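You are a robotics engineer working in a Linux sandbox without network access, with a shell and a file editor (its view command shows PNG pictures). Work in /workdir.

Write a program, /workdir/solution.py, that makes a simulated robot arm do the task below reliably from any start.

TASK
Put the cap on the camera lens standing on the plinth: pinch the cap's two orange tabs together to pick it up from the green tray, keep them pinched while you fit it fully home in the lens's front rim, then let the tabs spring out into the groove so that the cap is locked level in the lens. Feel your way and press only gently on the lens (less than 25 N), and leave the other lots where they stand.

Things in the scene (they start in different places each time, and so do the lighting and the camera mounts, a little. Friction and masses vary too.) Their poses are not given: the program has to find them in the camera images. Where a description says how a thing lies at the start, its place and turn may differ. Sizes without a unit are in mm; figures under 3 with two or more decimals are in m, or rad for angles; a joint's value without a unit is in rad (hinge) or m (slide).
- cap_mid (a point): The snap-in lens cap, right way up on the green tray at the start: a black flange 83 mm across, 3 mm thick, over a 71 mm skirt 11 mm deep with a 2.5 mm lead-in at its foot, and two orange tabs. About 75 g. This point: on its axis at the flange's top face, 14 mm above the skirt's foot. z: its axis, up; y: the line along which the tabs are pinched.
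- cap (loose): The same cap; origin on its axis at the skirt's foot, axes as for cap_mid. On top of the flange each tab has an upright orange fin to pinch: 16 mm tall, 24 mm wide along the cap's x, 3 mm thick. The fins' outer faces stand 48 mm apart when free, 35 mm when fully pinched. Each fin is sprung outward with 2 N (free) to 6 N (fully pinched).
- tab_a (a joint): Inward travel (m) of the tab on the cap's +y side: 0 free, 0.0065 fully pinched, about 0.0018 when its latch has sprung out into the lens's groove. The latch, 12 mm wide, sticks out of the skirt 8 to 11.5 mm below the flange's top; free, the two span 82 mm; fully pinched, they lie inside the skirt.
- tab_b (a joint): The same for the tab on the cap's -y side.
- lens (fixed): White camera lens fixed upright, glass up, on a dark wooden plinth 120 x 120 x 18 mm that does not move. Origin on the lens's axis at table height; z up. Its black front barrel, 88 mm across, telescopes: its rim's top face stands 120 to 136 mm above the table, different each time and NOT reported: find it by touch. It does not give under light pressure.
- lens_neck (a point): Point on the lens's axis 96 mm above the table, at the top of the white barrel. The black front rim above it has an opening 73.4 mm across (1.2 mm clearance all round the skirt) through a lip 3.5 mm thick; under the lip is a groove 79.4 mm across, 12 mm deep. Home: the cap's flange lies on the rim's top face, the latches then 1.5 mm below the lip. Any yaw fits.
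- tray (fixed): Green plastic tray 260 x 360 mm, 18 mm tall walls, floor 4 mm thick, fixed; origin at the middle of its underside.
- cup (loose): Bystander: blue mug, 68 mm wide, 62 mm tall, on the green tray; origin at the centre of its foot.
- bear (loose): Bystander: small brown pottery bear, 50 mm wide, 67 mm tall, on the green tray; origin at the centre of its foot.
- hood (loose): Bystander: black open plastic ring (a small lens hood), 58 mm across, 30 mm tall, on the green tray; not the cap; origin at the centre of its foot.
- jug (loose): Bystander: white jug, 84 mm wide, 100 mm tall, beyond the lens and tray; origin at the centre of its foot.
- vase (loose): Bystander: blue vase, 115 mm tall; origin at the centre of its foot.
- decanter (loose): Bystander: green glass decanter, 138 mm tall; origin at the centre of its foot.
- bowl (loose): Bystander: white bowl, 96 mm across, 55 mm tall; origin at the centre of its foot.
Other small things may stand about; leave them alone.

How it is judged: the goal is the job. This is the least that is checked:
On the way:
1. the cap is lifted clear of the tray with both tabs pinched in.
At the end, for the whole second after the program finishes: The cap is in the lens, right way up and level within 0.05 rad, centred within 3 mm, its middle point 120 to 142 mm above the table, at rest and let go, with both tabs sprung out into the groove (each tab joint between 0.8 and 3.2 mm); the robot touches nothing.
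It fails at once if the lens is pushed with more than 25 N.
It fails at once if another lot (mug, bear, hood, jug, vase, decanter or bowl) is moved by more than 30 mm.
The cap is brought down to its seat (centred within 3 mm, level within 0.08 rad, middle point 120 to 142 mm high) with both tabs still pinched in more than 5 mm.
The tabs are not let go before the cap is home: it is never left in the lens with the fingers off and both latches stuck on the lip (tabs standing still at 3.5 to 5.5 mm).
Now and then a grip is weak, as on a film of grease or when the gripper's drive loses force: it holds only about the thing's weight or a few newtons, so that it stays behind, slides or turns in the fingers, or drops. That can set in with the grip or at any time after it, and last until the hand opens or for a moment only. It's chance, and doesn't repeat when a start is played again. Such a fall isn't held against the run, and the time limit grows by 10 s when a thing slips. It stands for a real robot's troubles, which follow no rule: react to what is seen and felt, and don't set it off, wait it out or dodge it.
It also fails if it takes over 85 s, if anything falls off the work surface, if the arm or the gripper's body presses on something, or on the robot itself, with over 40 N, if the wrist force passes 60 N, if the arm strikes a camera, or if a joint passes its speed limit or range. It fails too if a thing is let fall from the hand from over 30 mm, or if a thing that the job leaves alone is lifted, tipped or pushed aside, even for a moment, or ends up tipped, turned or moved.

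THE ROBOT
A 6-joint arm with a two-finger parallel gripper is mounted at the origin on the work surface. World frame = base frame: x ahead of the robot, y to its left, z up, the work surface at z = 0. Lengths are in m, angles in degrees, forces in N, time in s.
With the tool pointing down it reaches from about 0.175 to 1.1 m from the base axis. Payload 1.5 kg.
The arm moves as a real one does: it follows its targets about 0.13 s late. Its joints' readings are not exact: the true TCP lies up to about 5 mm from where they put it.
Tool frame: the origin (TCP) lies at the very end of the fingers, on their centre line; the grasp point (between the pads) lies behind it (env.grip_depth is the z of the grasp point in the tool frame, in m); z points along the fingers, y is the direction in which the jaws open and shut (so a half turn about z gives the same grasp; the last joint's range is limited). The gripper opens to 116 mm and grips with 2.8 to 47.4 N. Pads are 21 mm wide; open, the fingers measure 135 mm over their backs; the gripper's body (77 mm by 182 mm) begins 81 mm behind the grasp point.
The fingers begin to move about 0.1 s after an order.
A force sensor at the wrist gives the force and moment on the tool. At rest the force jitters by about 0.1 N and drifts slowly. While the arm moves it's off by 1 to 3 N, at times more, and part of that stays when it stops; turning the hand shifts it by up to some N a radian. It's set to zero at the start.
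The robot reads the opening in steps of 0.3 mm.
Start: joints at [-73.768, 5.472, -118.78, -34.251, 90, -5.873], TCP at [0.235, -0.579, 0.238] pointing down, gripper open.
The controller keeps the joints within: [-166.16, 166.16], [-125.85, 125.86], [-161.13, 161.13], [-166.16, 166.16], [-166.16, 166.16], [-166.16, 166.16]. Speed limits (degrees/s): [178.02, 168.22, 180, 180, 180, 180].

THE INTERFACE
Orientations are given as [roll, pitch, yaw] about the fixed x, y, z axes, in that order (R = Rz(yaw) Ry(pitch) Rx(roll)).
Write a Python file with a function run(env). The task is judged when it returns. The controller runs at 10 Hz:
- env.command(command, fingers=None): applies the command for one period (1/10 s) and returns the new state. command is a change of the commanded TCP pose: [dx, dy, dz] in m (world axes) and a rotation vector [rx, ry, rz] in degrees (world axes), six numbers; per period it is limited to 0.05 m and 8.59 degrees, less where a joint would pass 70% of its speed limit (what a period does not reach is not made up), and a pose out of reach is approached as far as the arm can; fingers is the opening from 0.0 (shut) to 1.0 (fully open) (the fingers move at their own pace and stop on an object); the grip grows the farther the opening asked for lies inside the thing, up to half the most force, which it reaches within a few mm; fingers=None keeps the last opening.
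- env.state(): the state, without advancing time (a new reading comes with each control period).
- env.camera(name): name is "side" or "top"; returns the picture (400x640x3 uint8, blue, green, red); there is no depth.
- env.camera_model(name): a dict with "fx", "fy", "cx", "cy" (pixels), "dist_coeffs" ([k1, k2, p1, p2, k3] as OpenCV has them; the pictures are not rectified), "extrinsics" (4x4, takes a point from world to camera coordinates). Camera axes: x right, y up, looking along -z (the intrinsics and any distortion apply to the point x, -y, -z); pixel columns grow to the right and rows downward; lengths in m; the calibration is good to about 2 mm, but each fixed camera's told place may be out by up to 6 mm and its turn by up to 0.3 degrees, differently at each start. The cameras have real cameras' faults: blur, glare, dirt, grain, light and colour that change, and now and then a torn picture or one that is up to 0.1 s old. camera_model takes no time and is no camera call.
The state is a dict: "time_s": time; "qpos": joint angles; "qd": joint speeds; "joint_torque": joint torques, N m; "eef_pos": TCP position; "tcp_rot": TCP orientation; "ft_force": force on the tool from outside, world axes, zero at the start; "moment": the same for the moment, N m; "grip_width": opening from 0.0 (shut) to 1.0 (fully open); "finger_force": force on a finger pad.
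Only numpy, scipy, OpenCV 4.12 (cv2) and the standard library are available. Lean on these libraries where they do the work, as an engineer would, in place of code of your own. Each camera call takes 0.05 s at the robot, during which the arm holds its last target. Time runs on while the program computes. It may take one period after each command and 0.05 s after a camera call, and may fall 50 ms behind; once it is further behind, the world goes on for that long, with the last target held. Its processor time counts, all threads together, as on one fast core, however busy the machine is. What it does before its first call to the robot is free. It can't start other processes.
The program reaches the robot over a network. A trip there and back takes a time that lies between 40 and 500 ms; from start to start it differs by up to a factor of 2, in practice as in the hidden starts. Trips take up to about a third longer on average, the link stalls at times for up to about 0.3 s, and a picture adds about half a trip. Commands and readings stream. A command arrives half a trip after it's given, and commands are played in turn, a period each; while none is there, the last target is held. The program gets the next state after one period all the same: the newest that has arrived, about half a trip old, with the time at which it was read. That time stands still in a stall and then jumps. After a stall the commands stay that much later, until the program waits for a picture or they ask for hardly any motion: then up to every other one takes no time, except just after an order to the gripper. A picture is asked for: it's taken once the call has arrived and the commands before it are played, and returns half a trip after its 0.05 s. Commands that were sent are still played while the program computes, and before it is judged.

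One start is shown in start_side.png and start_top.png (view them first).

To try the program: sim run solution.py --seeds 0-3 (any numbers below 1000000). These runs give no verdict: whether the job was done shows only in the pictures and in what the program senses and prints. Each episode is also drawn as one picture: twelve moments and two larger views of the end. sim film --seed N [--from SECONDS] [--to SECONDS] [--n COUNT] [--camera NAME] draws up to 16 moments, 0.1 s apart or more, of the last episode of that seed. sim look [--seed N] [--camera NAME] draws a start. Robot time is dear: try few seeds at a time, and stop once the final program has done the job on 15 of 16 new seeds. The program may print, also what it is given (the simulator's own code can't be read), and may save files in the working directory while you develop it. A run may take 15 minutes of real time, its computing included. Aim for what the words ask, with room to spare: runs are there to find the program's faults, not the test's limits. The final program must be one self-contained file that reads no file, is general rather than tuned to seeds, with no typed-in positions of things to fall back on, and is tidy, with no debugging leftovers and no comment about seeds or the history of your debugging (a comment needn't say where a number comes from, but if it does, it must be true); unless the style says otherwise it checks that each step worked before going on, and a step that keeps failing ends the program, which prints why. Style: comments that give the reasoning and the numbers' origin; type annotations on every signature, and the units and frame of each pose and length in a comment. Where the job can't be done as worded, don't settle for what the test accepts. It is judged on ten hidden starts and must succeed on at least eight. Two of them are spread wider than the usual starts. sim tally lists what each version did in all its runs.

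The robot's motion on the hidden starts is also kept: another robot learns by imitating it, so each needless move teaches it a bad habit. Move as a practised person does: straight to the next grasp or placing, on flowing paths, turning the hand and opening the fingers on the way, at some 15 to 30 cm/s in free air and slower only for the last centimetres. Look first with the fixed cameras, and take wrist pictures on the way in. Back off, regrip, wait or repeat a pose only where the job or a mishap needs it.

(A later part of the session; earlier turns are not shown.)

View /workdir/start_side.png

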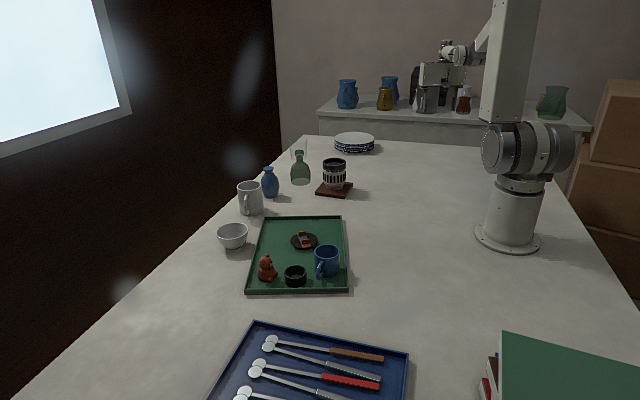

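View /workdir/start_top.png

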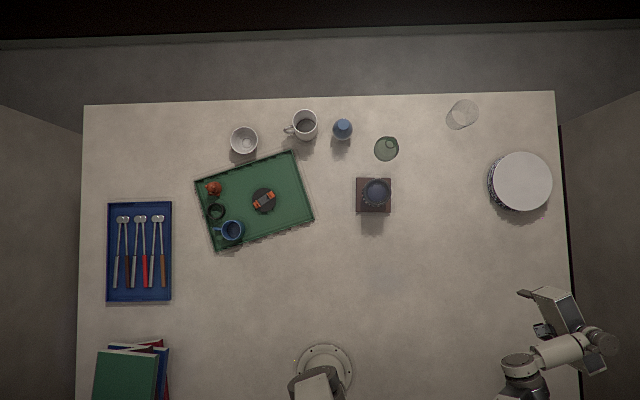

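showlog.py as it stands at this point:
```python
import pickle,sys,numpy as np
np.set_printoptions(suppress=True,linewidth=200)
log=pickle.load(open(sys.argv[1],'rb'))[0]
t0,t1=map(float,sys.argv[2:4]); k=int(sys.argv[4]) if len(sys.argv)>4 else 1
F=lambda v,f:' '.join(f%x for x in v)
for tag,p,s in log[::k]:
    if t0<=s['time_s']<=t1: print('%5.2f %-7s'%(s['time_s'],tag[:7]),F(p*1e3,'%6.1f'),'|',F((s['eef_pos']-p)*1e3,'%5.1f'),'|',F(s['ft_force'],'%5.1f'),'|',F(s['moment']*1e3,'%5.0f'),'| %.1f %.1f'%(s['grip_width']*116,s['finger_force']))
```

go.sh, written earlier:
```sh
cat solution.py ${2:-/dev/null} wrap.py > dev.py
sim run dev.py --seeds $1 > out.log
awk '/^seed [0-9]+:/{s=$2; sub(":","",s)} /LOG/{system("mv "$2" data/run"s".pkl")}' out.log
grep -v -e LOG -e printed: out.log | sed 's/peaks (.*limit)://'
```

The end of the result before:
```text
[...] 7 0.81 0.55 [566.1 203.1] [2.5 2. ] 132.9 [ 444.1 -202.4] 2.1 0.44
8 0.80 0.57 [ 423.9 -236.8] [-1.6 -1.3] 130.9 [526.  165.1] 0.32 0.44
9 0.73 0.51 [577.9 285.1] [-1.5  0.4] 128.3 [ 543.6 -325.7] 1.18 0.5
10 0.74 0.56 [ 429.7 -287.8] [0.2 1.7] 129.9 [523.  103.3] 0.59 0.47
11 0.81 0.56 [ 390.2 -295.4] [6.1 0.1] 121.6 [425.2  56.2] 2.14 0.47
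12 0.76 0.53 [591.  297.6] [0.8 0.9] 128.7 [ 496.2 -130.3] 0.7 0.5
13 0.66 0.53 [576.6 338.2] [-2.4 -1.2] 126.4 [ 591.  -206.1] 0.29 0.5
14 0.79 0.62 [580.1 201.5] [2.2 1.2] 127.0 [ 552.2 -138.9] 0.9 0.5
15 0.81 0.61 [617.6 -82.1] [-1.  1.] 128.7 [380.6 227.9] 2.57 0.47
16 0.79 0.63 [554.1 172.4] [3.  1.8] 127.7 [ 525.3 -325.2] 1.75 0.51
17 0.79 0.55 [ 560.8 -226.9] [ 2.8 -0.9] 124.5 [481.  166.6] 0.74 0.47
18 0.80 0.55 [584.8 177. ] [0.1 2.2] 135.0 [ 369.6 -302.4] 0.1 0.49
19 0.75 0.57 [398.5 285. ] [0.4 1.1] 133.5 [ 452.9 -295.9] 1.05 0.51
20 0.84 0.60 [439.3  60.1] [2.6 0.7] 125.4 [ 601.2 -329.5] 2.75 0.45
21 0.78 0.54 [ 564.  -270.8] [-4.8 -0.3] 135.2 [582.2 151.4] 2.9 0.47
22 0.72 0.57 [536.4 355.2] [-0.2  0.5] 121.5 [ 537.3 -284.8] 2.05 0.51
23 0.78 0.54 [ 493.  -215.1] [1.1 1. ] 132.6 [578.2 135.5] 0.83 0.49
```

```bash
cd /workdir; cat > snap.py <<'E'
_seat=seat
def seat(arm,lens,reach):
    for i in range(3): arm.step()
    arm.env.camera('side'); arm.env.camera('top'); _seat(arm,lens,reach)
E
bash go.sh 0-2 snap.py; python3 showlog.py data/run1.pkl 3 30
```

```text
seed 0: ran (18.69 s, 0.55 s of it while the program computed)
   {'wrist_N': 21.09, 'joint_speed': 0.25}
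    Lens(xy=array([ 0.57343763, -0.27842631]), rim=0.1359675709552372, shift=array([-0.00277575,  0.00098744])) Cap(foot=array([0.51015868, 0.1079474 , 0.004     ]), yaw=np.float64(2.2969349392602663))
    Traceback (most recent call last):
      File "/workdir/dev.py", line 533, in run
        try: _run(e)
             ~~~~^^^
      File "/workdir/dev.py", line 505, in run
        seat(arm, lens, reach)
        ~~~~^^^^^^^^^^^^^^^^^^
      File "/workdir/dev.py", line 512, in seat
        arm.env.camera('side'); arm.env.camera('top'); _seat(arm,lens,reach)
                                                       ~~~~~^^^^^^^^^^^^^^^^
      File "/workdir/dev.py", line 484, in seat
        raise StepFailed("the lens's rim was not felt")
    program.StepFailed: the lens's rim was not felt
    
seed 1: ran (22.92 s, 0.59 s of it while the program computed)
   {'wrist_N': 20.49, 'joint_speed': 0.29}
    Lens(xy=array([0.52158042, 0.27924488]), rim=0.13034787040138376, shift=array([ 0.00128713, -0.00114965])) Cap(foot=array([ 0.50700313, -0.31019937,  0.004     ]), yaw=np.float64(1.3894435738348796))
    home [ 6.5  3.7 -7.5] 0.01692208024539864 -100.39074734768762
    False
seed 2: stopped at 17.27 s: the force at the wrist passed 60 N (17.27 s, 0.54 s of it while the program computed)
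   {'wrist_N': 60.83, 'joint_speed': 0.27}
    Lens(xy=array([ 0.59828292, -0.18965612]), rim=0.12745449471199422, shift=array([0.00124536, 0.00137189])) Cap(foot=array([0.47816218, 0.13403175, 0.004     ]), yaw=np.float64(1.9325754693875095))
    home [-4.2 -1.9 -7.6] 0.01629924100467563 -69.27158201358168
seed 0 drawn, picture: /workdir/pics/film_30_0.png
seed 1 drawn, picture: /workdir/pics/film_30_1.png
seed 2 drawn, picture: /workdir/pics/film_30_2.png
3 run
 3.01 pick     507.0 -310.2   53.8 |   2.9  -5.6  69.1 |  -0.8   0.4   0.2 |    39   -14    -7 | 76.0 0.0
 3.11 pick     507.0 -310.2   38.9 |   4.0  -3.4  55.8 |   0.1  -0.6  -0.5 |     8     7    -6 | 76.0 0.0
 3.20 pick     507.0 -310.2   30.0 |   3.4  -2.9  41.7 |   0.3   0.0  -1.2 |     4    15    -6 | 76.0 0.0
 3.31 pick     507.0 -310.2   27.0 |   3.0  -2.6  24.3 |  -0.7   0.5  -0.8 |     6    16   -19 | 76.0 0.0
 3.41 feel_do  507.0 -310.2   26.5 |   2.9  -2.5  12.5 |   0.0  -0.4  -0.2 |     7    15     3 | 76.0 0.0
 3.51 feel_do  507.0 -310.2   26.0 |   2.2  -2.1   6.2 |  -0.8   0.1  -0.3 |    12     3   -11 | 76.0 0.0
 3.60 feel_do  507.0 -310.2   25.5 |   1.3  -1.6   4.2 |  -0.4  -0.0  -0.5 |     5    22   -13 | 76.0 0.0
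 3.71 feel_do  507.0 -310.2   25.0 |   1.1  -1.4   4.0 |  -0.3   0.0  -0.2 |     8    15    -7 | 76.0 0.0
 3.81 feel_do  507.0 -310.2   24.5 |   0.9  -1.3   3.7 |  -0.6  -0.0  -0.1 |    -0    12   -12 | 76.0 0.0
 3.91 feel_do  507.0 -310.2   24.0 |   0.5  -1.0   3.1 |  -0.7  -0.1   0.4 |     4     9     3 | 76.0 0.0
 4.01 feel_do  507.0 -310.2   23.5 |   0.3  -0.9   2.6 |  -0.6   0.2  -0.1 |    -0    11    -2 | 76.0 0.0
 4.11 feel_do  507.0 -310.2   23.0 |   0.1  -0.8   2.3 |  -0.0   0.1  -0.0 |     2     6    -8 | 76.0 0.0
 4.20 feel_do  507.0 -310.2   22.5 |   0.1  -0.7   2.2 |  -0.5  -0.2   0.1 |     5     6   -15 | 71.7 0.0
 4.31 feel_do  507.0 -310.2   22.0 |   0.1  -0.7   2.1 |  -0.5  -0.5   0.1 |   -26   -23    -1 | 58.5 0.2
 4.40 feel_do  507.0 -310.2   21.5 |   0.2  -0.4   2.1 |  -0.4  -0.2   0.5 |   -22   -54    -8 | 53.8 0.1
 4.51 feel_do  507.0 -310.2   21.0 |   0.2  -0.2   2.0 |  -0.2  -0.3   0.2 |   -13   -46     1 | 53.2 0.1
 4.61 feel_do  507.0 -310.2   20.5 |   0.2  -0.2   2.0 |  -0.2  -0.2   0.2 |   -13   -53    -2 | 52.9 0.1
 4.71 feel_do  507.0 -310.2   20.0 |   0.1  -0.2   1.9 |  -0.2  -0.6   0.3 |    -7   -44    -4 | 52.9 0.1
 4.81 feel_do  507.0 -310.2   19.5 |   0.1  -0.1   1.9 |  -0.3  -0.1   0.4 |    -7   -38    -3 | 52.9 0.1
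 4.91 feel_do  507.0 -310.2   19.0 |   0.1  -0.2   2.0 |  -1.3   0.3   3.2 |    87    83    12 | 52.9 1.5
 5.01 pick     507.0 -310.2   21.0 |   0.4  -0.4  -0.1 |  -1.9   0.8   6.2 |   146   101     8 | 52.9 3.1
 5.11 set_fin  507.0 -310.2   21.0 |   0.7  -0.6  -0.2 |  -1.9   0.5   8.3 |   132   133     4 | 52.9 4.0
 5.21 set_fin  507.0 -310.2   21.0 |   0.7  -0.6  -0.2 |   0.9  -0.4   5.7 |   -60  -453    -5 | 47.6 4.2
 5.31 set_fin  507.0 -310.2   21.0 |   0.6  -0.7  -0.2 |  -2.8   0.1   8.8 |    44   365   -18 | 35.7 9.7
 5.41 set_fin  507.0 -310.2   21.0 |   0.7  -0.8  -0.1 |  -1.9   0.7  12.7 |   146   353    -5 | 34.1 23.7
 5.51 set_fin  507.0 -310.2   21.0 |   0.7  -0.8  -0.1 |  -1.8   0.8  12.9 |   160   358    -3 | 34.1 23.7
 5.61 carry    507.0 -310.2   23.8 |   0.7  -0.8  -2.9 |  -1.9   0.8  13.0 |   151   358     3 | 34.1 23.7
 5.71 carry    507.0 -310.2   32.3 |   0.7  -0.8 -11.4 |  -1.8   0.9  12.9 |   163   362    -5 | 34.1 23.7
 5.81 carry    507.0 -310.2   46.5 |   0.4  -0.5 -25.3 |  -0.8  -0.1  -1.1 |    14     9   -12 | 34.1 23.6
 5.91 carry    507.0 -310.2   66.3 |  -0.8   0.4 -41.1 |  -0.8   0.3  -2.1 |    -7    -5   -16 | 34.1 23.6
 6.01 carry    507.0 -310.2   91.7 |  -0.7   0.3 -54.1 |  -0.6  -0.0  -1.4 |    14     3    -9 | 34.1 23.6
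 6.11 carry    507.0 -309.5  118.9 |  -0.5  -0.5 -63.2 |  -0.5   0.5  -1.2 |     6   -11   -10 | 34.1 23.6
 6.21 carry    507.2 -303.3  145.2 |  -2.1  -5.7 -68.1 |  -0.4   0.1  -0.7 |    -2   -13    -6 | 34.1 23.6
 6.31 carry    507.6 -288.0  167.4 |  -4.9 -19.0 -66.2 |  -0.5  -0.5  -1.5 |   -15    35    -5 | 34.1 23.6
 6.41 carry    508.1 -264.4  180.5 |  -5.5 -39.2 -52.8 |  -0.3  -0.4  -0.2 |   -69    15   -12 | 34.1 23.6
 6.51 carry    508.8 -237.7  185.1 |  -4.9 -56.2 -32.2 |  -0.8  -1.0  -1.1 |   -35    70    -8 | 34.1 23.6
 6.61 carry    509.5 -210.5  185.3 |  -1.0 -67.1 -10.4 |  -0.6  -0.9  -0.4 |   -70   -10    -7 | 34.1 23.6
 6.70 carry    510.1 -183.3  185.3 |   0.8 -72.7   0.5 |  -1.4  -2.1   0.7 |   -24    -9    -0 | 34.1 23.6
 6.80 carry    510.8 -156.2  185.3 |   0.2 -72.4   2.8 |  -1.0   0.2  -1.7 |    13    12     2 | 34.1 23.6
 6.91 carry    511.5 -129.0  185.3 |  -0.6 -69.4   1.9 |  -1.2  -0.3  -1.3 |    22    16   -10 | 34.1 23.6
 7.00 carry    512.2 -101.8  185.3 |  -0.8 -71.4   1.4 |  -0.8  -0.4  -1.0 |    14     8   -12 | 34.1 23.6
 7.11 carry    512.8  -74.6  185.3 |  -0.7 -69.1   1.4 |  -0.8   0.9  -0.4 |    14     3    -4 | 34.1 23.6
 7.21 carry    513.5  -47.5  185.3 |  -0.6 -69.1   1.4 |  -1.0  -0.3  -1.4 |    10    10   -12 | 34.1 23.6
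 7.31 carry    514.2  -20.3  185.3 |  -0.6 -69.1   1.4 |  -0.9  -0.8  -0.5 |     6     4    -8 | 34.1 23.6
 7.40 carry    514.8    6.9  185.3 |  -0.6 -71.3   1.4 |  -0.6  -0.8  -0.7 |    16    10   -10 | 34.1 23.6
 7.51 carry    515.5   34.0  185.3 |  -0.6 -69.0   1.4 |  -0.7  -1.1  -0.3 |    15     7    -9 | 34.1 23.6
 7.60 carry    516.2   61.2  185.3 |  -0.6 -71.2   1.4 |  -0.4  -0.2  -1.0 |    19   -11    -0 | 34.1 23.6
 7.71 carry    516.9   88.4  185.3 |  -1.6 -68.9   1.4 |  -0.2  -0.4  -0.6 |    15     3    -7 | 34.1 23.6
 7.81 carry    517.5  115.6  185.3 |  -4.1 -68.8   0.7 |  -1.1   0.2  -0.0 |     6    32    -4 | 34.1 23.6
 7.91 carry    518.2  142.7  185.3 |  -5.8 -69.0  -0.3 |  -0.9  -0.5  -0.4 |    18    23    -6 | 34.1 23.6
 8.01 carry    518.9  169.9  185.3 |  -5.7 -69.2  -0.3 |  -1.1   0.3  -0.2 |     9    10   -15 | 34.1 23.6
 8.11 carry    519.5  197.1  185.3 |  -5.5 -69.5  -0.1 |  -0.5   0.0  -0.6 |    15     0    -2 | 34.1 23.6
 8.20 carry    520.2  224.3  185.3 |  -5.5 -71.9  -0.1 |  -0.4   0.8  -1.4 |    20     8    -6 | 34.1 23.6
 8.30 carry    520.8  249.6  183.7 |  -5.3 -70.3   1.7 |  -1.1   0.6  -0.2 |    18     2    -5 | 34.1 23.6
 8.40 carry    521.3  268.1  176.9 |  -4.9 -61.8   8.5 |   0.1  -0.3  -0.2 |    28     1    -6 | 34.1 23.6
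 8.51 carry    521.5  277.1  166.3 |  -4.4 -42.7  18.3 |  -0.2   0.1  -0.4 |    64    -1    -7 | 34.1 23.6
 8.61 carry    521.6  279.1  158.1 |  -5.1 -23.4  21.7 |  -0.7   1.2  -1.1 |    85    25   -19 | 34.1 23.6
 8.71 carry    521.6  279.2  155.3 |  -3.5  -9.2  16.6 |  -0.4   0.4  -0.7 |   112     5   -15 | 34.1 23.6
 8.81 seat     521.6  279.2  155.3 |  -2.6  -3.3   6.5 |  -0.2   0.2  -1.1 |    49     2    -2 | 34.1 23.6
 8.91 seat     521.6  279.2  155.3 |  -1.8  -2.2   0.6 |  -0.7  -0.4  -1.6 |     7   -12    -1 | 34.1 23.6
 9.00 seat     521.6  279.2  155.3 |  -1.1  -1.9  -0.4 |  -0.5  -0.2  -0.8 |    12     2    -6 | 34.1 23.6
 9.59 seat     521.6  279.2  154.8 |   0.3  -0.4   1.7 |  -0.5  -0.1  -0.7 |    11    11    -3 | 34.1 23.6
 9.68 seat     521.6  279.2  154.3 |   0.3  -0.3   2.2 |  -0.6  -0.0  -0.8 |    22     9    -5 | 34.1 23.6
 9.79 seat     521.6  279.2  153.8 |   0.3  -0.3   2.6 |  -0.4  -0.2  -0.5 |     9    14    -9 | 34.1 23.6
 9.89 seat     521.6  279.2  153.3 |   0.5  -0.2   2.7 |  -0.2  -0.2  -0.6 |    22     2   -12 | 34.1 23.6
 9.99 seat     521.6  279.2  152.8 |   0.6  -0.2   2.5 |  -0.8  -0.2  -1.0 |    18     9   -12 | 34.1 23.6
10.08 seat     521.6  279.2  152.3 |   0.7  -0.1   2.6 |  -0.2  -0.2  -0.6 |    12     8   -11 | 34.1 23.6
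10.19 seat     521.6  279.2  151.8 |   0.8  -0.1   2.7 |  -0.4   0.1  -0.7 |    15     5    -4 | 34.1 23.6
10.29 seat     521.6  279.2  151.3 |   1.0   0.0   2.8 |  -0.1  -0.3  -0.7 |    11    10    -9 | 34.1 23.6
10.39 seat     521.6  279.2  150.8 |   1.2   0.1   3.0 |  -0.5  -0.2  -0.8 |     6    11    -5 | 34.1 23.6
10.48 seat     521.6  279.2  150.3 |   1.3   0.1   3.2 |  -0.4  -0.1  -0.5 |    11     5    -2 | 34.1 23.6
10.59 seat     521.6  279.2  149.8 |   1.5   0.2   3.3 |  -0.5  -0.1  -0.8 |    14    18   -15 | 34.1 23.6
10.69 seat     521.6  279.2  149.3 |   1.6   0.3   3.4 |  -0.4  -0.3  -0.7 |     7    23    -9 | 34.1 23.6
10.78 seat     521.6  279.2  148.8 |   1.8   0.3   3.6 |  -0.4   0.2  -0.9 |    11    14    -9 | 34.1 23.6
10.89 seat     521.6  279.2  148.3 |   1.8   0.3   3.6 |  -0.4   0.1  -0.7 |    17    13    -1 | 34.1 23.6
10.99 seat     521.6  279.2  147.8 |   1.2   0.1   3.1 |   0.2  -0.1   2.4 |    12    11     4 | 34.1 23.6
11.09 seat     522.2  279.2  147.6 |   0.7   0.3   3.0 |  -1.0  -0.2   4.8 |   -17   326   -18 | 34.1 23.6
11.19 seat     522.8  279.2  147.7 |   0.2   0.4   2.6 |  -1.9   0.2   7.5 |   -33   601   -23 | 34.1 23.7
11.28 seat     523.4  279.3  148.3 |  -0.2   0.3   1.8 |  -2.3  -0.7  10.0 |  -196   825   -17 | 34.1 25.5
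11.38 seat     524.0  279.4  149.2 |  -0.7   0.3   0.7 |  -2.0  -0.4  12.3 |  -177   867   -22 | 34.1 26.9
11.49 seat     524.5  279.5  150.2 |  -1.3   0.2  -0.4 |  -1.8  -0.1  12.8 |  -119   804   -21 | 34.1 27.5
11.59 seat     525.1  279.7  151.2 |  -1.9   0.1  -1.4 |  -1.8  -0.4  13.0 |  -116   800   -29 | 34.1 27.5
11.69 seat     525.7  279.8  152.2 |  -2.5  -0.0  -2.4 |  -1.8  -0.1  12.9 |  -122   794   -25 | 34.1 27.5
11.78 seat     526.3  279.9  153.2 |  -3.0  -0.2  -3.3 |  -2.5  -0.8  11.1 |  -227   913   -19 | 34.1 26.7
11.89 seat     526.9  280.0  154.2 |  -3.5  -0.3  -4.2 |  -0.7  -0.8   8.1 |  -194   430     3 | 34.1 25.3
11.99 seat     527.5  280.1  154.9 |  -4.1  -0.4  -4.8 |  -0.0  -1.2   5.8 |  -202   210     5 | 34.1 24.2
12.09 seat     528.1  280.0  155.2 |  -4.8  -0.4  -5.0 |   0.7  -1.2   3.5 |  -238   -60    34 | 34.1 23.8
12.19 seat     528.7  280.0  155.1 |  -5.3  -0.3  -4.7 |  -0.6  -0.1  -0.3 |    10    36    -5 | 34.1 23.6
12.29 seat     528.7  280.0  154.6 |  -4.2   0.2  -3.0 |  -0.4  -0.1  -0.5 |    16    11    -3 | 34.1 23.6
12.39 seat     528.7  280.0  154.1 |  -2.6   0.8  -1.1 |  -0.1  -0.4  -0.9 |    18     1   -11 | 34.1 23.6
12.49 seat     528.7  280.0  153.6 |  -1.5   1.0   0.4 |  -0.5   0.0  -0.4 |    18    -5   -16 | 34.1 23.6
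12.59 seat     528.7  280.0  153.1 |  -1.0   0.4   1.0 |  -0.4   0.4  -0.6 |     5     9   -10 | 34.1 23.6
12.69 seat     528.7  280.0  152.6 |  -0.7  -0.1   1.5 |  -0.7   0.2  -0.3 |    18     5   -10 | 34.1 23.6
12.79 seat     528.7  280.0  152.1 |  -0.6  -0.4   2.0 |  -0.7   0.1  -0.6 |    15     9   -11 | 34.1 23.6
12.89 seat     528.7  280.0  151.6 |  -0.5  -0.5   2.5 |  -0.4  -0.1  -0.8 |    17    11   -18 | 34.1 23.6
12.99 seat     528.7  280.0  151.1 |  -0.4  -0.6   3.0 |  -0.5  -0.1  -0.8 |     9    18   -10 | 34.1 23.6
13.09 seat     528.7  280.0  150.6 |   0.4  -0.2   4.1 |  -0.4   0.3  -0.9 |     9     7   -10 | 34.1 23.6
13.19 seat     528.7  280.0  150.1 |   0.7  -0.1   4.4 |  -0.6  -0.1  -0.8 |    20     3   -10 | 34.1 23.6
13.29 seat     528.7  280.0  149.6 |   0.8  -0.1   3.8 |  -0.5   0.1  -0.6 |    10    12    -3 | 34.1 23.6
13.39 seat     528.7  280.0  149.1 |   1.0  -0.1   3.3 |  -0.5   0.0  -0.8 |    12     9   -14 | 34.1 23.6
13.49 seat     528.7  280.0  148.6 |   1.1  -0.1   3.1 |  -0.5  -0.0  -0.7 |    13    10    -7 | 34.1 23.6
13.59 seat     528.7  280.0  148.1 |   1.3   0.0   3.2 |  -0.3  -0.3  -0.5 |     9     1    -5 | 34.1 23.6
13.69 seat     528.7  280.0  147.6 |   1.5   0.1   3.3 |  -0.5  -0.1   0.0 |    -8    31   -12 | 34.1 23.6
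13.79 seat     528.7  280.0  147.1 |   1.8   0.2   3.7 |  -0.8   0.0   1.4 |   -53    52   -18 | 34.1 23.6
13.89 seat     529.0  280.5  146.8 |   1.8  -0.2   3.9 |  -1.5  -0.1   3.5 |   -51   122   -27 | 34.1 23.6
13.99 seat     528.6  280.9  146.7 |   2.4  -0.6   3.7 |  -2.9  -0.3   7.1 |  -157   399   -48 | 34.1 24.0
14.09 seat     528.2  281.3  147.2 |   3.4  -0.8   3.2 |  -3.2  -0.4  10.3 |  -186   292   -62 | 34.1 25.0
14.19 seat     527.6  281.5  148.2 |   4.2  -0.9   2.2 |  -2.9  -0.5  11.4 |  -205   233   -50 | 34.1 25.4
14.29 seat     527.1  281.8  149.2 |   4.8  -1.2   1.2 |  -2.7  -0.2  11.3 |  -224   210   -51 | 34.1 25.4
14.39 seat     526.5  282.0  150.2 |   5.3  -1.4   0.2 |  -2.8  -0.5  11.0 |  -226   220   -53 | 34.1 25.4
14.49 seat     526.0  282.2  151.2 |   5.9  -1.6  -0.8 |  -2.7  -0.4  11.3 |  -195   185   -41 | 34.1 25.4
14.58 seat     525.4  282.5  152.2 |   6.4  -1.9  -1.7 |  -1.4  -0.3   6.5 |  -129   -59   -15 | 34.1 23.7
14.68 seat     524.8  282.6  152.6 |   6.3  -2.3  -1.9 |   0.2   0.2   2.7 |    37  -243    17 | 34.1 23.7
14.79 seat     524.3  282.8  152.4 |   4.4  -3.4  -1.7 |   0.1  -0.5  -0.2 |   -19   -53    -1 | 34.1 23.6
14.89 seat     524.3  282.8  151.9 |   2.1  -3.2  -0.6 |  -0.3  -0.3  -1.0 |     9    24    -3 | 34.1 23.6
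14.98 seat     524.3  282.8  151.4 |   1.1  -2.1   0.8 |  -0.3  -0.1  -0.6 |    20    19   -13 | 34.1 23.6
15.09 seat     524.3  282.8  150.9 |   0.5  -1.2   1.7 |  -0.4  -0.4  -0.5 |    17    11    -4 | 34.1 23.6
15.19 seat     524.3  282.8  150.4 |   0.1  -0.8   2.0 |  -0.5  -0.4  -0.9 |    22    12    -0 | 34.1 23.6
15.29 seat     524.3  282.8  149.9 |  -0.1  -0.7   2.4 |  -0.3  -0.3  -0.8 |    20     6    -0 | 34.1 23.6
15.39 seat     524.3  282.8  149.4 |  -0.3  -0.7   2.8 |  -0.4  -0.3  -0.8 |    13     4   -12 | 34.1 23.6
15.49 seat     524.3  282.8  148.9 |  -0.4  -0.8   3.1 |  -0.2  -0.3  -0.8 |    14    11    -0 | 34.1 23.6
15.59 seat     524.3  282.8  148.4 |  -0.2  -0.7   3.8 |  -0.5  -0.3  -0.9 |    12    13     1 | 34.1 23.6
15.69 seat     524.3  282.8  147.9 |   0.2  -0.5   3.8 |  -0.3  -0.2  -0.9 |    21     5   -10 | 34.1 23.6
15.79 seat     524.3  282.8  147.4 |   0.1  -0.6   3.0 |  -0.3  -0.1  -0.7 |    11    16    -6 | 34.1 23.6
15.88 seat     524.3  282.8  146.9 |   0.4  -0.5   2.8 |  -0.2  -0.2   1.3 |   -25   -34    -1 | 34.1 23.6
15.99 seat     523.7  283.1  146.6 |   1.2  -0.6   2.7 |   1.0   0.5   1.5 |   157  -260   -10 | 34.1 23.7
16.08 seat     524.3  283.4  146.2 |   0.9  -0.8   2.7 |   1.3   0.7   2.1 |   197  -325     5 | 34.1 23.7
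16.19 seat     524.9  283.5  146.0 |   0.5  -0.8   2.7 |   1.7   0.8   2.7 |   206  -378    14 | 34.1 23.7
16.28 seat     525.5  283.6  145.8 |  -0.1  -0.7   2.6 |   2.8   0.2   3.4 |    29  -640    46 | 34.1 23.9
16.38 seat     525.8  283.6  145.7 |  -0.2  -0.5   2.1 |   4.3   0.9   6.0 |   159  -845    42 | 34.1 24.8
16.48 seat     526.3  283.7  146.1 |  -0.5  -0.5   1.3 |   5.5   1.6   6.8 |   324 -1156    46 | 34.1 25.1
16.59 seat     526.8  283.9  146.5 |  -1.1  -0.6  -0.1 |   9.7   3.6   0.6 |   827 -2286    65 | 34.1 23.7
16.69 seat     527.4  284.1  146.0 |  -1.7  -0.8   0.2 |   9.8   3.9   2.0 |   916 -2273    59 | 34.1 23.7
16.78 seat     528.0  284.3  145.8 |  -2.2  -1.0   0.4 |   9.5   4.0   1.9 |   911 -2277    59 | 34.1 23.7
16.89 seat     528.5  284.5  145.5 |  -2.8  -1.2   0.3 |  11.1   4.3   2.4 |   938 -2504    81 | 34.1 23.7
16.99 seat     529.1  284.8  145.3 |  -3.2  -1.4  -0.2 |   8.7   3.2   2.0 |   739 -2025    74 | 34.1 23.7
17.09 seat     529.7  285.0  145.0 |  -3.7  -1.6  -0.7 |   7.5   2.7   1.5 |   647 -1772    76 | 34.1 23.7
17.19 seat     530.2  285.2  144.7 |  -4.2  -1.7  -1.1 |   6.4   2.8   1.0 |   542 -1517    67 | 34.1 23.7
17.29 seat     530.8  285.4  144.3 |  -4.7  -1.9  -1.4 |   5.4   1.8   0.8 |   445 -1247    60 | 34.1 23.7
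17.39 seat     531.3  285.6  143.9 |  -5.2  -2.1  -1.7 |   4.4   1.3   0.4 |   361 -1021    39 | 34.1 23.7
17.48 seat     531.8  285.7  143.4 |  -5.6  -2.2  -1.9 |   1.8   0.6  -0.2 |   147  -467    32 | 34.1 23.6
17.59 seat     531.8  285.7  142.9 |  -4.8  -1.7  -1.7 |  -0.5   0.0  -0.9 |     7    23   -16 | 34.1 23.6
17.69 seat     531.8  285.7  142.4 |  -3.3  -1.1  -0.7 |  -5.8  -1.8   0.2 |  -436  1213   -44 | 34.1 23.6
17.79 seat     531.3  285.5  141.9 |  -2.6  -0.9  -0.7 |  -7.4  -3.0   1.4 |  -644  1534   -64 | 34.1 23.6
17.88 seat     530.7  285.3  141.5 |  -2.1  -0.7  -0.8 |  -6.1  -2.9   2.2 |  -600  1239   -61 | 34.1 23.6
17.99 seat     530.2  285.0  141.3 |  -1.6  -0.5  -0.7 |  -6.3  -3.3   3.1 |  -677  1218   -75 | 34.1 23.6
18.08 seat     529.7  284.7  141.2 |  -1.1  -0.2  -0.6 |  -6.2  -3.5   3.3 |  -671  1220   -58 | 34.1 23.6
18.18 seat     529.2  284.4  141.1 |  -0.6   0.1  -0.6 |  -6.5  -3.3   3.5 |  -690  1219   -63 | 34.1 23.6
18.28 seat     528.6  284.1  141.0 |  -0.1   0.4  -0.5 |  -6.3  -3.5   3.6 |  -677  1216   -61 | 34.1 23.6
18.39 seat     528.1  283.8  141.0 |   0.5   0.7  -0.5 |  -6.2  -3.5   3.0 |  -685  1211   -70 | 34.1 23.6
18.49 seat     527.6  283.5  140.9 |   1.0   1.0  -0.4 |  -6.4  -3.3   3.3 |  -673  1208   -70 | 34.1 23.6
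18.59 seat     527.1  283.3  140.8 |   1.5   1.3  -0.3 |  -6.4  -3.3   3.3 |  -680  1221   -65 | 34.1 23.6
18.69 seat     526.5  283.0  140.7 |   2.0   1.6  -0.2 |  -5.2  -3.1   3.0 |  -599  1014   -62 | 34.1 23.6
18.79 seat     526.1  282.7  140.6 |   2.4   1.8  -0.3 |  -4.1  -2.6   3.4 |  -473   670   -62 | 34.1 23.6
18.89 seat     525.7  282.4  140.6 |   2.6   2.0  -0.2 |  -0.8  -1.1   1.4 |  -135    21   -35 | 34.1 23.6
18.99 seat     525.7  282.4  140.2 |   1.4   1.6   0.3 |  -0.2   0.1  -0.1 |    51   -47    -7 | 34.1 23.6
19.09 seat     525.7  282.4  139.7 |   0.4   1.2   1.1 |   2.5   0.4  -1.6 |   194  -688    14 | 34.1 23.6
19.19 seat     526.0  282.5  139.2 |   0.1   1.1   2.1 |   3.2   0.6  -1.6 |   184  -832    23 | 34.1 23.6
19.28 seat     526.4  282.5  138.7 |  -0.3   1.0   2.7 |   3.3   0.8  -1.4 |   210  -869    33 | 34.1 23.6
19.39 seat     526.7  282.6  138.2 |  -0.7   0.9   3.1 |   3.3   0.7  -1.2 |   216  -806    25 | 34.1 23.6
19.49 seat     527.1  282.7  137.7 |  -0.9   0.6   3.6 |   1.8   1.8  -0.7 |   475  -444   -14 | 34.1 23.6
19.59 seat     527.3  282.9  137.2 |  -0.8   0.1   4.2 |   0.5   2.1  -1.0 |   578  -215   -27 | 34.1 23.6
19.68 seat     527.3  282.9  136.7 |  -0.5  -0.1   4.5 |   0.0   2.3  -0.1 |   576  -184   -11 | 34.1 23.7
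19.79 seat     527.3  282.9  136.2 |  -0.2  -0.2   3.6 |  -4.0   0.7  10.3 |   244   717   -28 | 34.1 23.6
19.89 seat     527.3  282.9  137.2 |   0.6  -0.0   2.6 |  -5.4  -0.2  16.3 |   -20  1100   -60 | 34.1 23.9
19.98 seat     527.3  282.9  138.2 |   0.8   0.1   1.6 |  -7.3  -1.0  19.5 |  -151  1550   -80 | 34.1 24.7
20.09 seat     527.3  282.9  139.2 |   0.8   0.1   0.6 |  -7.0  -1.0  19.2 |  -141  1551   -82 | 34.1 24.7
20.19 set_fin  527.3  282.9  139.2 |   0.8   0.1   0.6 |  -7.4  -1.1  19.1 |  -150  1557   -78 | 34.1 24.7
20.29 set_fin  527.3  282.9  139.2 |   0.8   0.1   0.6 |  -7.2  -0.9  19.2 |  -151  1546   -80 | 34.1 24.7
20.39 set_fin  527.3  282.9  139.2 |   0.9  -0.1   0.5 |   2.7  -0.3  10.5 |    68  -429    28 | 38.8 9.2
20.49 set_fin  527.3  282.9  139.2 |   1.0  -0.3   0.6 |   2.8   1.2  10.0 |   327  -447   -38 | 45.1 6.3
20.58 set_fin  527.3  282.9  139.2 |   1.0  -0.3   0.6 |   2.4   0.9  10.1 |   325  -391   -14 | 45.7 6.2
20.69 set_fin  527.3  282.9  139.2 |   1.0  -0.3   0.6 |   2.9   0.9   9.8 |   333  -488   -42 | 46.0 6.2
20.79 release  527.3  282.9  139.2 |   1.0  -0.3   0.6 |   3.1   1.3   9.9 |   341  -520   -35 | 46.0 6.1
20.88 run      527.3  282.9  141.6 |   1.0  -0.3  -1.8 |   3.1   1.0   9.8 |   348  -532   -36 | 46.0 6.1
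20.99 run      527.3  282.9  148.8 |   1.0  -0.3  -9.0 |   3.2   1.0   9.6 |   340  -531   -36 | 46.0 6.1
21.09 run      527.3  282.9  160.8 |   0.9  -0.5 -21.0 |   4.2  -0.7   6.1 |   -36  -790   -17 | 50.4 3.0
21.19 run      527.3  282.9  177.6 |  -2.4  -1.7 -37.1 |  -0.3   0.3  -0.8 |    27    -4   -12 | 61.0 0.0
21.29 run      527.3  282.9  189.6 |  -5.0  -2.7 -42.1 |  -0.3  -0.0  -1.1 |    -4    16    -5 | 63.5 0.0
21.39 run      527.3  282.9  196.8 |  -3.5  -2.2 -33.3 |  -0.8  -0.3  -0.2 |     8     1   -13 | 63.8 0.0
21.49 run      527.3  282.9  199.2 |  -1.8  -1.4 -19.2 |  -0.6  -0.3  -0.1 |    13     9   -14 | 63.8 0.0
```

```bash
cd /workdir; python3 showlog.py data/run0.pkl 4 7;  python3 showlog.py data/run0.pkl 9 30; ls data/run*; sim film --seed 2 --from 14.5 --to 17.3 --n 8 --camera side; sim film --seed 0 --from 10 --to 18.6 --n 8 --camera side
```

View /workdir/pics/film_30_2.png

```text
 4.05 pick     505.3   95.7  153.7 | -37.1 -79.3  34.3 |  -0.4  -0.2   0.1 |     6     7     3 | 76.0 0.0
 4.16 pick     509.1  105.3  128.1 | -29.6 -61.6  56.8 |  -0.5  -1.6  -0.0 |    21    18    -3 | 76.0 0.0
 4.26 pick     510.2  107.9  100.6 | -20.1 -40.2  77.5 |  -0.2  -0.4   1.2 |    42    10    -3 | 76.0 0.0
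 4.36 pick     510.2  107.9   74.1 | -11.2 -19.9  89.5 |  -0.4   0.7   0.3 |    69    -5     2 | 76.0 0.0
 4.46 pick     510.2  107.9   53.5 |  -5.6  -6.6  87.6 |  -0.2   1.2  -0.5 |    76    27     6 | 76.0 0.0
 4.56 pick     510.2  107.9   38.8 |  -0.0  -0.4  78.1 |   0.4   1.4  -0.2 |    43   -11    -0 | 76.0 0.0
 4.66 pick     510.2  107.9   29.9 |   2.1   1.0  61.1 |   0.1  -0.3  -0.2 |    19     1    13 | 76.0 0.0
 4.76 pick     510.2  107.9   27.0 |   0.9   0.9  39.9 |  -0.7  -0.4  -0.5 |    11    16     6 | 76.0 0.0
 4.86 feel_do  510.2  107.9   26.5 |   0.1   0.8  22.5 |  -0.4  -0.3  -0.8 |    12    22    -5 | 76.0 0.0
 4.96 feel_do  510.2  107.9   26.0 |  -0.2   0.8  11.5 |  -0.5   0.1  -0.2 |    11    26    -2 | 76.0 0.0
 5.06 feel_do  510.2  107.9   25.5 |  -0.6   0.6   5.7 |  -0.5  -0.1  -0.6 |    12    15     8 | 76.0 0.0
 5.16 feel_do  510.2  107.9   25.0 |  -0.8   0.5   4.0 |  -1.0  -0.2  -0.3 |     5    12     2 | 76.0 0.0
 5.25 feel_do  510.2  107.9   24.5 |  -0.7   0.5   3.8 |  -0.7  -0.5   0.2 |    13    18     5 | 76.0 0.0
 5.36 feel_do  510.2  107.9   24.0 |  -0.9   0.4   3.3 |  -0.6   0.2   0.4 |    14    12     6 | 76.0 0.0
 5.46 feel_do  510.2  107.9   23.5 |  -1.3   0.4   2.6 |  -0.7  -0.3   0.1 |    -1     2    -3 | 76.0 0.0
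 5.56 feel_do  510.2  107.9   23.0 |  -1.5   0.4   2.1 |  -0.4   0.0   0.2 |    11    13     1 | 76.0 0.0
 5.66 feel_do  510.2  107.9   22.5 |  -1.7   0.3   1.8 |  -0.3   0.1   0.0 |     5     6     8 | 76.0 0.0
 5.76 feel_do  510.2  107.9   22.0 |  -1.8   0.3   1.7 |  -0.4  -0.0   0.0 |    12    16     6 | 69.8 0.0
 5.86 feel_do  510.2  107.9   21.5 |  -1.8   0.3   1.7 |  -0.5   0.3  -0.0 |    13    22    11 | 57.6 0.0
 5.96 feel_do  510.2  107.9   21.0 |  -0.9   0.4   2.1 |  -0.5   0.2  -0.1 |     7    12    -4 | 53.5 0.0
 6.06 feel_do  510.2  107.9   20.5 |  -0.2   0.3   2.4 |  -0.4   0.2   0.1 |    10    11     8 | 53.2 0.0
 6.16 feel_do  510.2  107.9   20.0 |  -0.0  -0.2   2.4 |  -0.6   0.2   0.0 |     8    17     6 | 52.9 0.0
 6.26 feel_do  510.2  107.9   19.5 |   0.0  -0.4   2.4 |  -0.6   0.1  -0.0 |     3    18     1 | 52.9 0.0
 6.36 feel_do  510.2  107.9   19.0 |   0.1  -0.5   2.4 |  -0.4   0.1  -0.1 |    16    14     3 | 52.9 0.0
 6.46 feel_do  510.2  107.9   18.5 |   0.1  -0.5   2.5 |  -0.6   0.0  -0.1 |    22    10     8 | 52.9 0.0
 6.55 feel_do  510.2  107.9   18.0 |   0.2  -0.5   2.6 |  -1.5  -0.2   2.8 |    32   131    15 | 52.9 1.3
 6.66 pick     510.2  107.9   20.0 |   0.8  -0.4   0.5 |  -1.8  -0.1   5.5 |    31   197    14 | 52.9 2.7
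 6.75 set_fin  510.2  107.9   20.0 |   1.4  -0.4   0.5 |  -2.2  -0.2   8.1 |    38   260    27 | 52.9 3.9
 6.86 set_fin  510.2  107.9   20.0 |   1.9  -0.3   0.4 |  -2.9  -0.3   8.9 |    67   300    18 | 52.9 4.5
 6.96 set_fin  510.2  107.9   20.0 |   2.0  -0.3   0.5 |  -1.6   0.7   5.9 |   213   130     9 | 46.9 4.2
 9.05 carry    555.8 -170.9  190.5 | -15.2  93.1   3.4 |  -1.2  -0.5  -0.6 |    19    30     0 | 34.1 23.7
 9.16 carry    560.2 -197.7  190.5 | -14.7  90.9   3.5 |  -0.2   0.2  -0.6 |    16    30     3 | 34.1 23.7
 9.26 carry    564.6 -224.5  190.5 | -14.9  90.9   3.5 |  -0.5   0.1  -0.7 |    18    33     4 | 34.1 23.7
 9.36 carry    568.7 -249.4  188.9 | -14.6  89.1   5.2 |  -0.5   0.7  -0.8 |    18    10     4 | 34.1 23.7
 9.45 carry    571.6 -267.5  182.1 | -13.6  82.7  12.0 |  -0.3   0.2  -0.3 |    11     7     2 | 34.1 23.7
 9.56 carry    573.1 -276.4  171.5 | -10.3  62.6  22.6 |  -0.0   0.1  -0.9 |    10    26    -3 | 34.1 23.7
 9.66 carry    573.4 -278.3  163.3 |  -6.4  39.6  30.1 |   0.3  -2.1  -0.4 |  -137    -1     3 | 34.1 23.7
 9.76 carry    573.4 -278.4  160.5 |  -4.1  24.3  30.0 |  -0.2   0.2  -0.0 |    21    -3     5 | 34.1 23.7
 9.85 seat     573.4 -278.4  160.5 |  -3.1  12.5  22.4 |  -0.6  -0.1  -0.1 |    -7    27     4 | 34.1 23.7
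 9.96 seat     573.4 -278.4  160.5 |  -1.1   2.8  11.1 |  -0.9  -0.8  -1.2 |   -89    18     1 | 34.1 23.7
10.06 seat     573.4 -278.4  160.5 |  -0.6   0.3   2.9 |  -0.2   0.6  -1.3 |    -5    12     6 | 34.1 23.7
10.94 seat     573.4 -278.4  160.0 |   1.1  -0.7   2.0 |  -0.5  -0.0  -0.7 |     9    10     1 | 34.1 23.7
11.04 seat     573.4 -278.4  159.5 |   1.1  -0.8   2.5 |  -0.6   0.1  -0.7 |     9    13     3 | 34.1 23.7
11.13 seat     573.4 -278.4  159.0 |   0.7  -1.1   2.8 |  -0.5  -0.3  -0.8 |     7    17     7 | 34.1 23.7
11.24 seat     573.4 -278.4  158.5 |   0.1  -0.8   2.7 |  -0.5   0.1  -1.1 |    21    26    -0 | 34.1 23.7
11.34 seat     573.4 -278.4  158.0 |   0.1  -0.8   3.1 |  -0.6   0.2  -1.0 |    20    22    11 | 34.1 23.7
11.44 seat     573.4 -278.4  157.5 |   0.2  -0.9   3.7 |  -0.6  -0.1  -1.0 |    16    13    11 | 34.1 23.7
11.54 seat     573.4 -278.4  157.0 |   0.3  -0.9   4.0 |  -0.5  -0.0  -0.9 |    11     4     4 | 34.1 23.7
11.64 seat     573.4 -278.4  156.5 |   0.2  -0.8   3.3 |  -0.8  -0.1  -0.3 |    13    18    12 | 34.1 23.7
11.74 seat     573.4 -278.4  156.0 |   0.0  -0.7   2.8 |  -0.4  -0.2  -0.8 |    -0     3     9 | 34.1 23.7
11.84 seat     573.4 -278.4  155.5 |   0.0  -0.7   2.6 |  -0.6  -0.2  -0.8 |    10    12     1 | 34.1 23.7
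11.94 seat     573.4 -278.4  155.0 |   0.0  -0.7   2.5 |  -0.3   0.3  -0.8 |    20    -1     0 | 34.1 23.7
12.04 seat     573.4 -278.4  154.5 |   0.0  -0.7   2.5 |  -0.5  -0.0  -0.7 |    18    19    -5 | 34.1 23.7
12.14 seat     573.4 -278.4  154.0 |   0.0  -0.7   2.5 |  -0.4   0.1  -0.9 |    13     8    -1 | 34.1 23.7
12.24 seat     573.4 -278.4  153.5 |   0.0  -0.7   2.5 |  -0.5   0.2  -0.9 |    16    16    -2 | 34.1 23.7
12.33 seat     573.4 -278.4  153.0 |   0.0  -0.7   2.5 |  -0.4   0.4  -0.4 |    14    13     5 | 34.1 23.7
12.44 seat     573.4 -278.4  152.5 |   0.0  -0.7   2.5 |  -0.7   0.5  -0.6 |    14    14    -0 | 34.1 23.7
12.54 seat     573.4 -278.4  152.0 |   0.0  -0.7   2.5 |  -0.5   0.1  -0.7 |     8     6     9 | 34.1 23.7
12.64 seat     573.4 -278.4  151.5 |   0.0  -0.7   2.5 |  -0.5   0.2  -0.5 |    17    23     2 | 34.1 23.7
12.73 seat     573.4 -278.4  151.0 |   0.0  -0.7   2.5 |  -0.7   0.1  -0.7 |    15     9     4 | 34.1 23.7
12.84 seat     573.4 -278.4  150.5 |   0.0  -0.7   2.5 |  -0.4   0.1  -0.5 |    21    12     1 | 34.1 23.7
12.93 seat     573.4 -278.4  150.0 |   0.0  -0.7   2.5 |  -0.6   0.2  -0.7 |    11    13    -0 | 34.1 23.7
13.04 seat     573.4 -278.4  149.5 |   0.0  -0.7   2.5 |  -0.3   0.1  -0.4 |    -4     9     4 | 34.1 23.7
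13.14 seat     573.4 -278.4  149.0 |   0.0  -0.7   2.5 |  -0.3  -0.0  -0.5 |     7     4    -3 | 34.1 23.7
13.24 seat     573.4 -278.4  148.5 |   0.0  -0.7   2.5 |  -0.5   0.0  -0.6 |    14    14     5 | 34.1 23.7
13.34 seat     573.4 -278.4  148.0 |   0.0  -0.7   2.5 |  -0.6   0.1  -0.6 |    10    20     7 | 34.1 23.7
13.44 seat     573.4 -278.4  147.5 |   0.0  -0.7   2.5 |  -0.9   0.3  -0.7 |    20     9     7 | 34.1 23.7
13.54 seat     573.4 -278.4  147.0 |   0.0  -0.7   2.5 |  -0.8   0.1  -0.6 |     6    15     1 | 34.1 23.7
13.64 seat     573.4 -278.4  146.5 |   0.0  -0.7   2.5 |  -0.6  -0.1  -0.9 |     2    15     4 | 34.1 23.7
13.73 seat     573.4 -278.4  146.0 |   0.0  -0.7   2.5 |  -0.4   0.1  -0.5 |     7    21    -1 | 34.1 23.7
13.84 seat     573.4 -278.4  145.5 |   0.0  -0.7   2.5 |  -0.5  -0.0  -0.8 |    12    15    -2 | 34.1 23.7
13.94 seat     573.4 -278.4  145.0 |   0.0  -0.7   2.5 |  -0.8   0.1  -0.6 |     9    21     5 | 34.1 23.7
14.04 seat     573.4 -278.4  144.5 |   0.0  -0.7   2.5 |  -0.6   0.4  -0.6 |    17    19    11 | 34.1 23.7
14.13 seat     573.4 -278.4  144.0 |   0.0  -0.7   2.5 |  -0.5   0.2  -0.7 |     2    20    -2 | 34.1 23.7
14.24 seat     573.4 -278.4  143.5 |   0.0  -0.7   2.5 |  -0.5   0.2  -0.5 |     6    10     3 | 34.1 23.7
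14.33 seat     573.4 -278.4  143.0 |   0.0  -0.7   2.5 |  -0.6   0.1  -0.6 |     6    20     4 | 34.1 23.7
14.44 seat     573.4 -278.4  142.5 |   0.0  -0.7   2.5 |  -0.4   0.1  -0.8 |    11     7    -6 | 34.1 23.7
14.54 seat     573.4 -278.4  142.0 |   0.0  -0.7   2.5 |  -0.5  -0.1  -0.7 |     6    10     3 | 34.1 23.7
14.64 seat     573.4 -278.4  141.5 |   0.0  -0.7   2.5 |  -0.6  -0.2  -0.9 |     3     4     1 | 34.1 23.7
14.74 seat     573.4 -278.4  141.0 |   0.0  -0.7   2.5 |  -0.6  -0.0  -1.0 |     7    12     4 | 34.1 23.7
14.84 seat     573.4 -278.4  140.5 |   0.0  -0.7   2.5 |  -0.6  -0.1  -0.8 |     6    12    -9 | 34.1 23.7
14.94 seat     573.4 -278.4  140.0 |   0.0  -0.7   2.5 |  -0.6  -0.2  -0.7 |    12     8    -4 | 34.1 23.7
15.04 seat     573.4 -278.4  139.5 |   0.0  -0.7   2.5 |  -0.8   0.1  -0.8 |     9    20    -2 | 34.1 23.7
15.14 seat     573.4 -278.4  139.0 |   0.0  -0.7   2.5 |  -0.8   0.2  -0.8 |    12    22     4 | 34.1 23.7
15.24 seat     573.4 -278.4  138.5 |   0.0  -0.7   2.5 |  -0.3   0.1  -0.5 |    -8     8     2 | 34.1 23.7
15.34 seat     573.4 -278.4  138.0 |   0.1  -0.8   2.6 |  -0.7  -0.4  -0.2 |   -67     9     5 | 34.1 23.7
15.44 seat     573.4 -278.4  137.5 |   0.3  -0.9   2.8 |  -0.7  -0.9   0.6 |  -163    22     2 | 34.1 23.7
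15.54 seat     573.4 -278.4  137.0 |   0.4  -1.1   3.0 |  -0.9  -1.6   1.5 |  -290    79     9 | 34.1 23.7
15.64 seat     573.4 -278.4  136.7 |   0.4  -1.1   2.9 |   0.4  -4.0  -0.4 |  -861  -158    -9 | 34.1 23.7
15.74 seat     573.5 -278.8  136.2 |   0.4  -0.8   2.8 |   0.1  -4.4   0.4 |  -978   -62     1 | 34.1 23.7
15.84 seat     573.6 -279.2  135.7 |   0.3  -0.4   2.9 |  -0.1  -4.7   0.4 | -1105   -69     2 | 34.1 23.7
15.94 seat     573.7 -279.7  135.2 |   0.2   0.1   3.0 |  -0.2  -4.9   0.6 | -1166   -66     9 | 34.1 23.7
16.03 seat     573.7 -280.2  134.7 |   0.2   0.5   3.0 |  -0.1  -5.3   0.8 | -1156   -59     4 | 34.1 23.7
16.14 seat     573.8 -280.7  134.2 |   0.2   1.0   2.8 |  -0.2  -5.2   0.8 | -1189   -22     5 | 34.1 23.7
16.24 seat     573.8 -281.2  133.8 |   0.2   1.5   2.5 |  -0.5  -5.5   1.0 | -1184   -19     5 | 34.1 23.7
16.34 seat     573.8 -281.8  133.4 |   0.2   2.0   2.3 |  -0.4  -5.5   0.8 | -1167   -16     4 | 34.1 23.7
16.40 seat     573.9 -282.3  132.9 |   0.2   2.6   2.3 |  -0.8  -5.5   0.8 | -1174    -9    10 | 34.1 23.7
16.54 seat     573.8 -282.9  132.4 |   0.2   3.1   1.8 |  -0.5  -5.4   0.8 | -1174    -3     2 | 34.1 23.7
16.64 seat     573.9 -283.4  132.0 |   0.2   3.7   1.6 |  -0.5  -5.2   0.9 | -1178   -11     3 | 34.1 23.7
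16.73 seat     573.9 -283.9  131.5 |   0.2   4.2   1.6 |  -0.5  -5.1   1.0 | -1169    -0     6 | 34.1 23.7
16.84 seat     573.9 -284.4  131.1 |   0.2   4.7   1.4 |  -0.2  -5.2   0.7 | -1160     2    -4 | 34.1 23.7
16.94 seat     573.9 -284.9  130.6 |   0.1   5.2   1.3 |  -1.5  -4.9   2.1 | -1067   129     9 | 34.1 23.7
17.04 seat     573.8 -285.4  130.3 |   0.4   5.6   1.2 |  -4.7  -2.2   9.1 |  -494   686    25 | 34.1 23.7
17.14 seat     573.8 -285.4  131.1 |   0.6   5.3   0.4 |  -4.0   1.6  12.4 |   201   629    18 | 34.1 23.7
data/run0.pkl
data/run1.pkl
picture: /workdir/pics/part_0_2.png
picture: /workdir/pics/part_1_0.png
```

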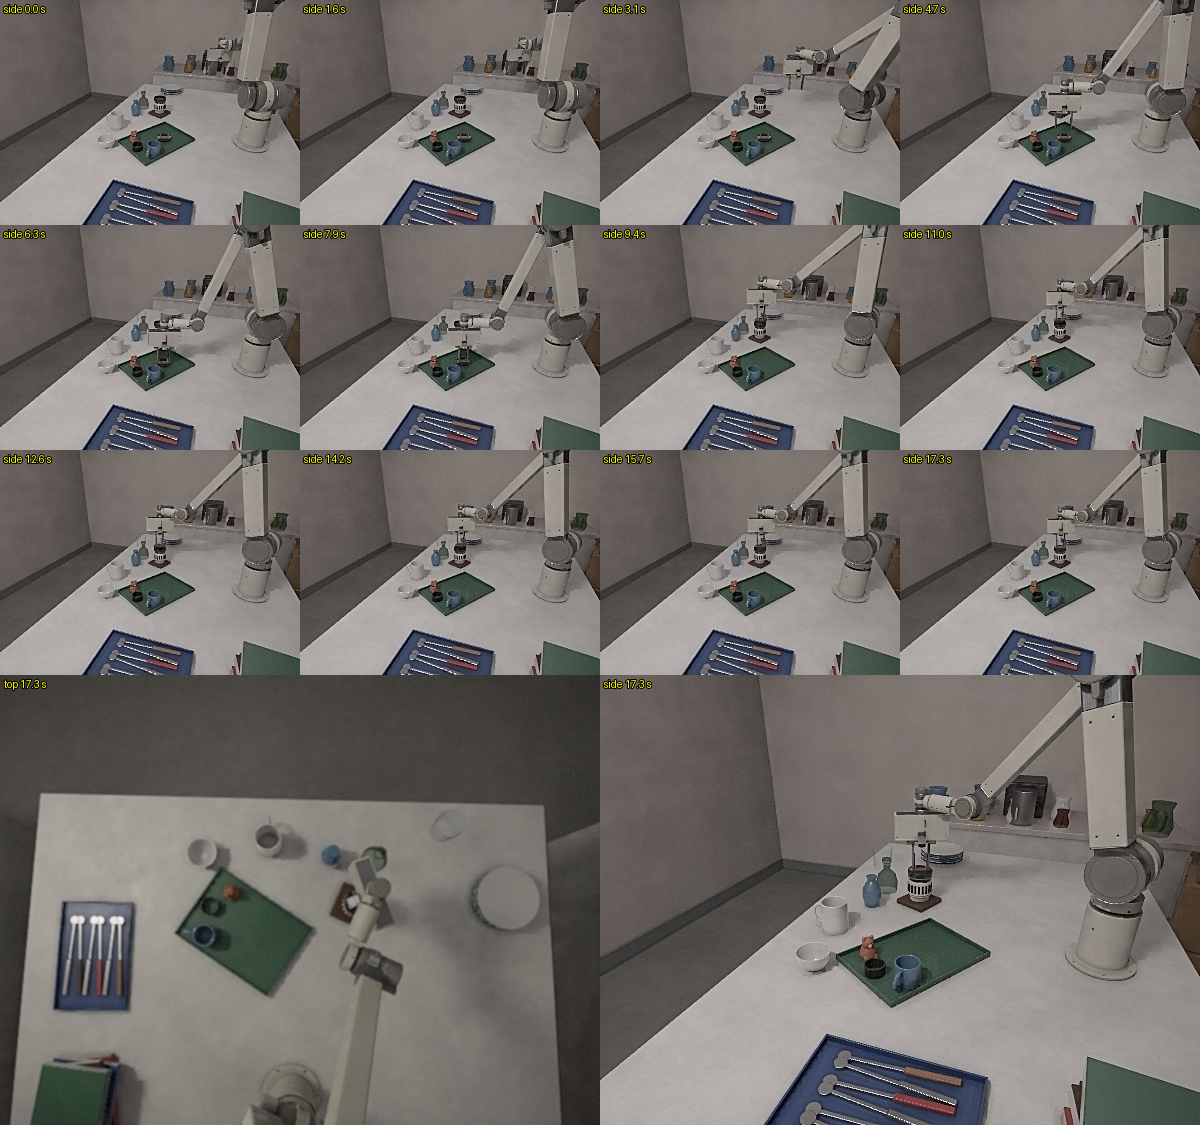

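View /workdir/pics/part_0_2.png

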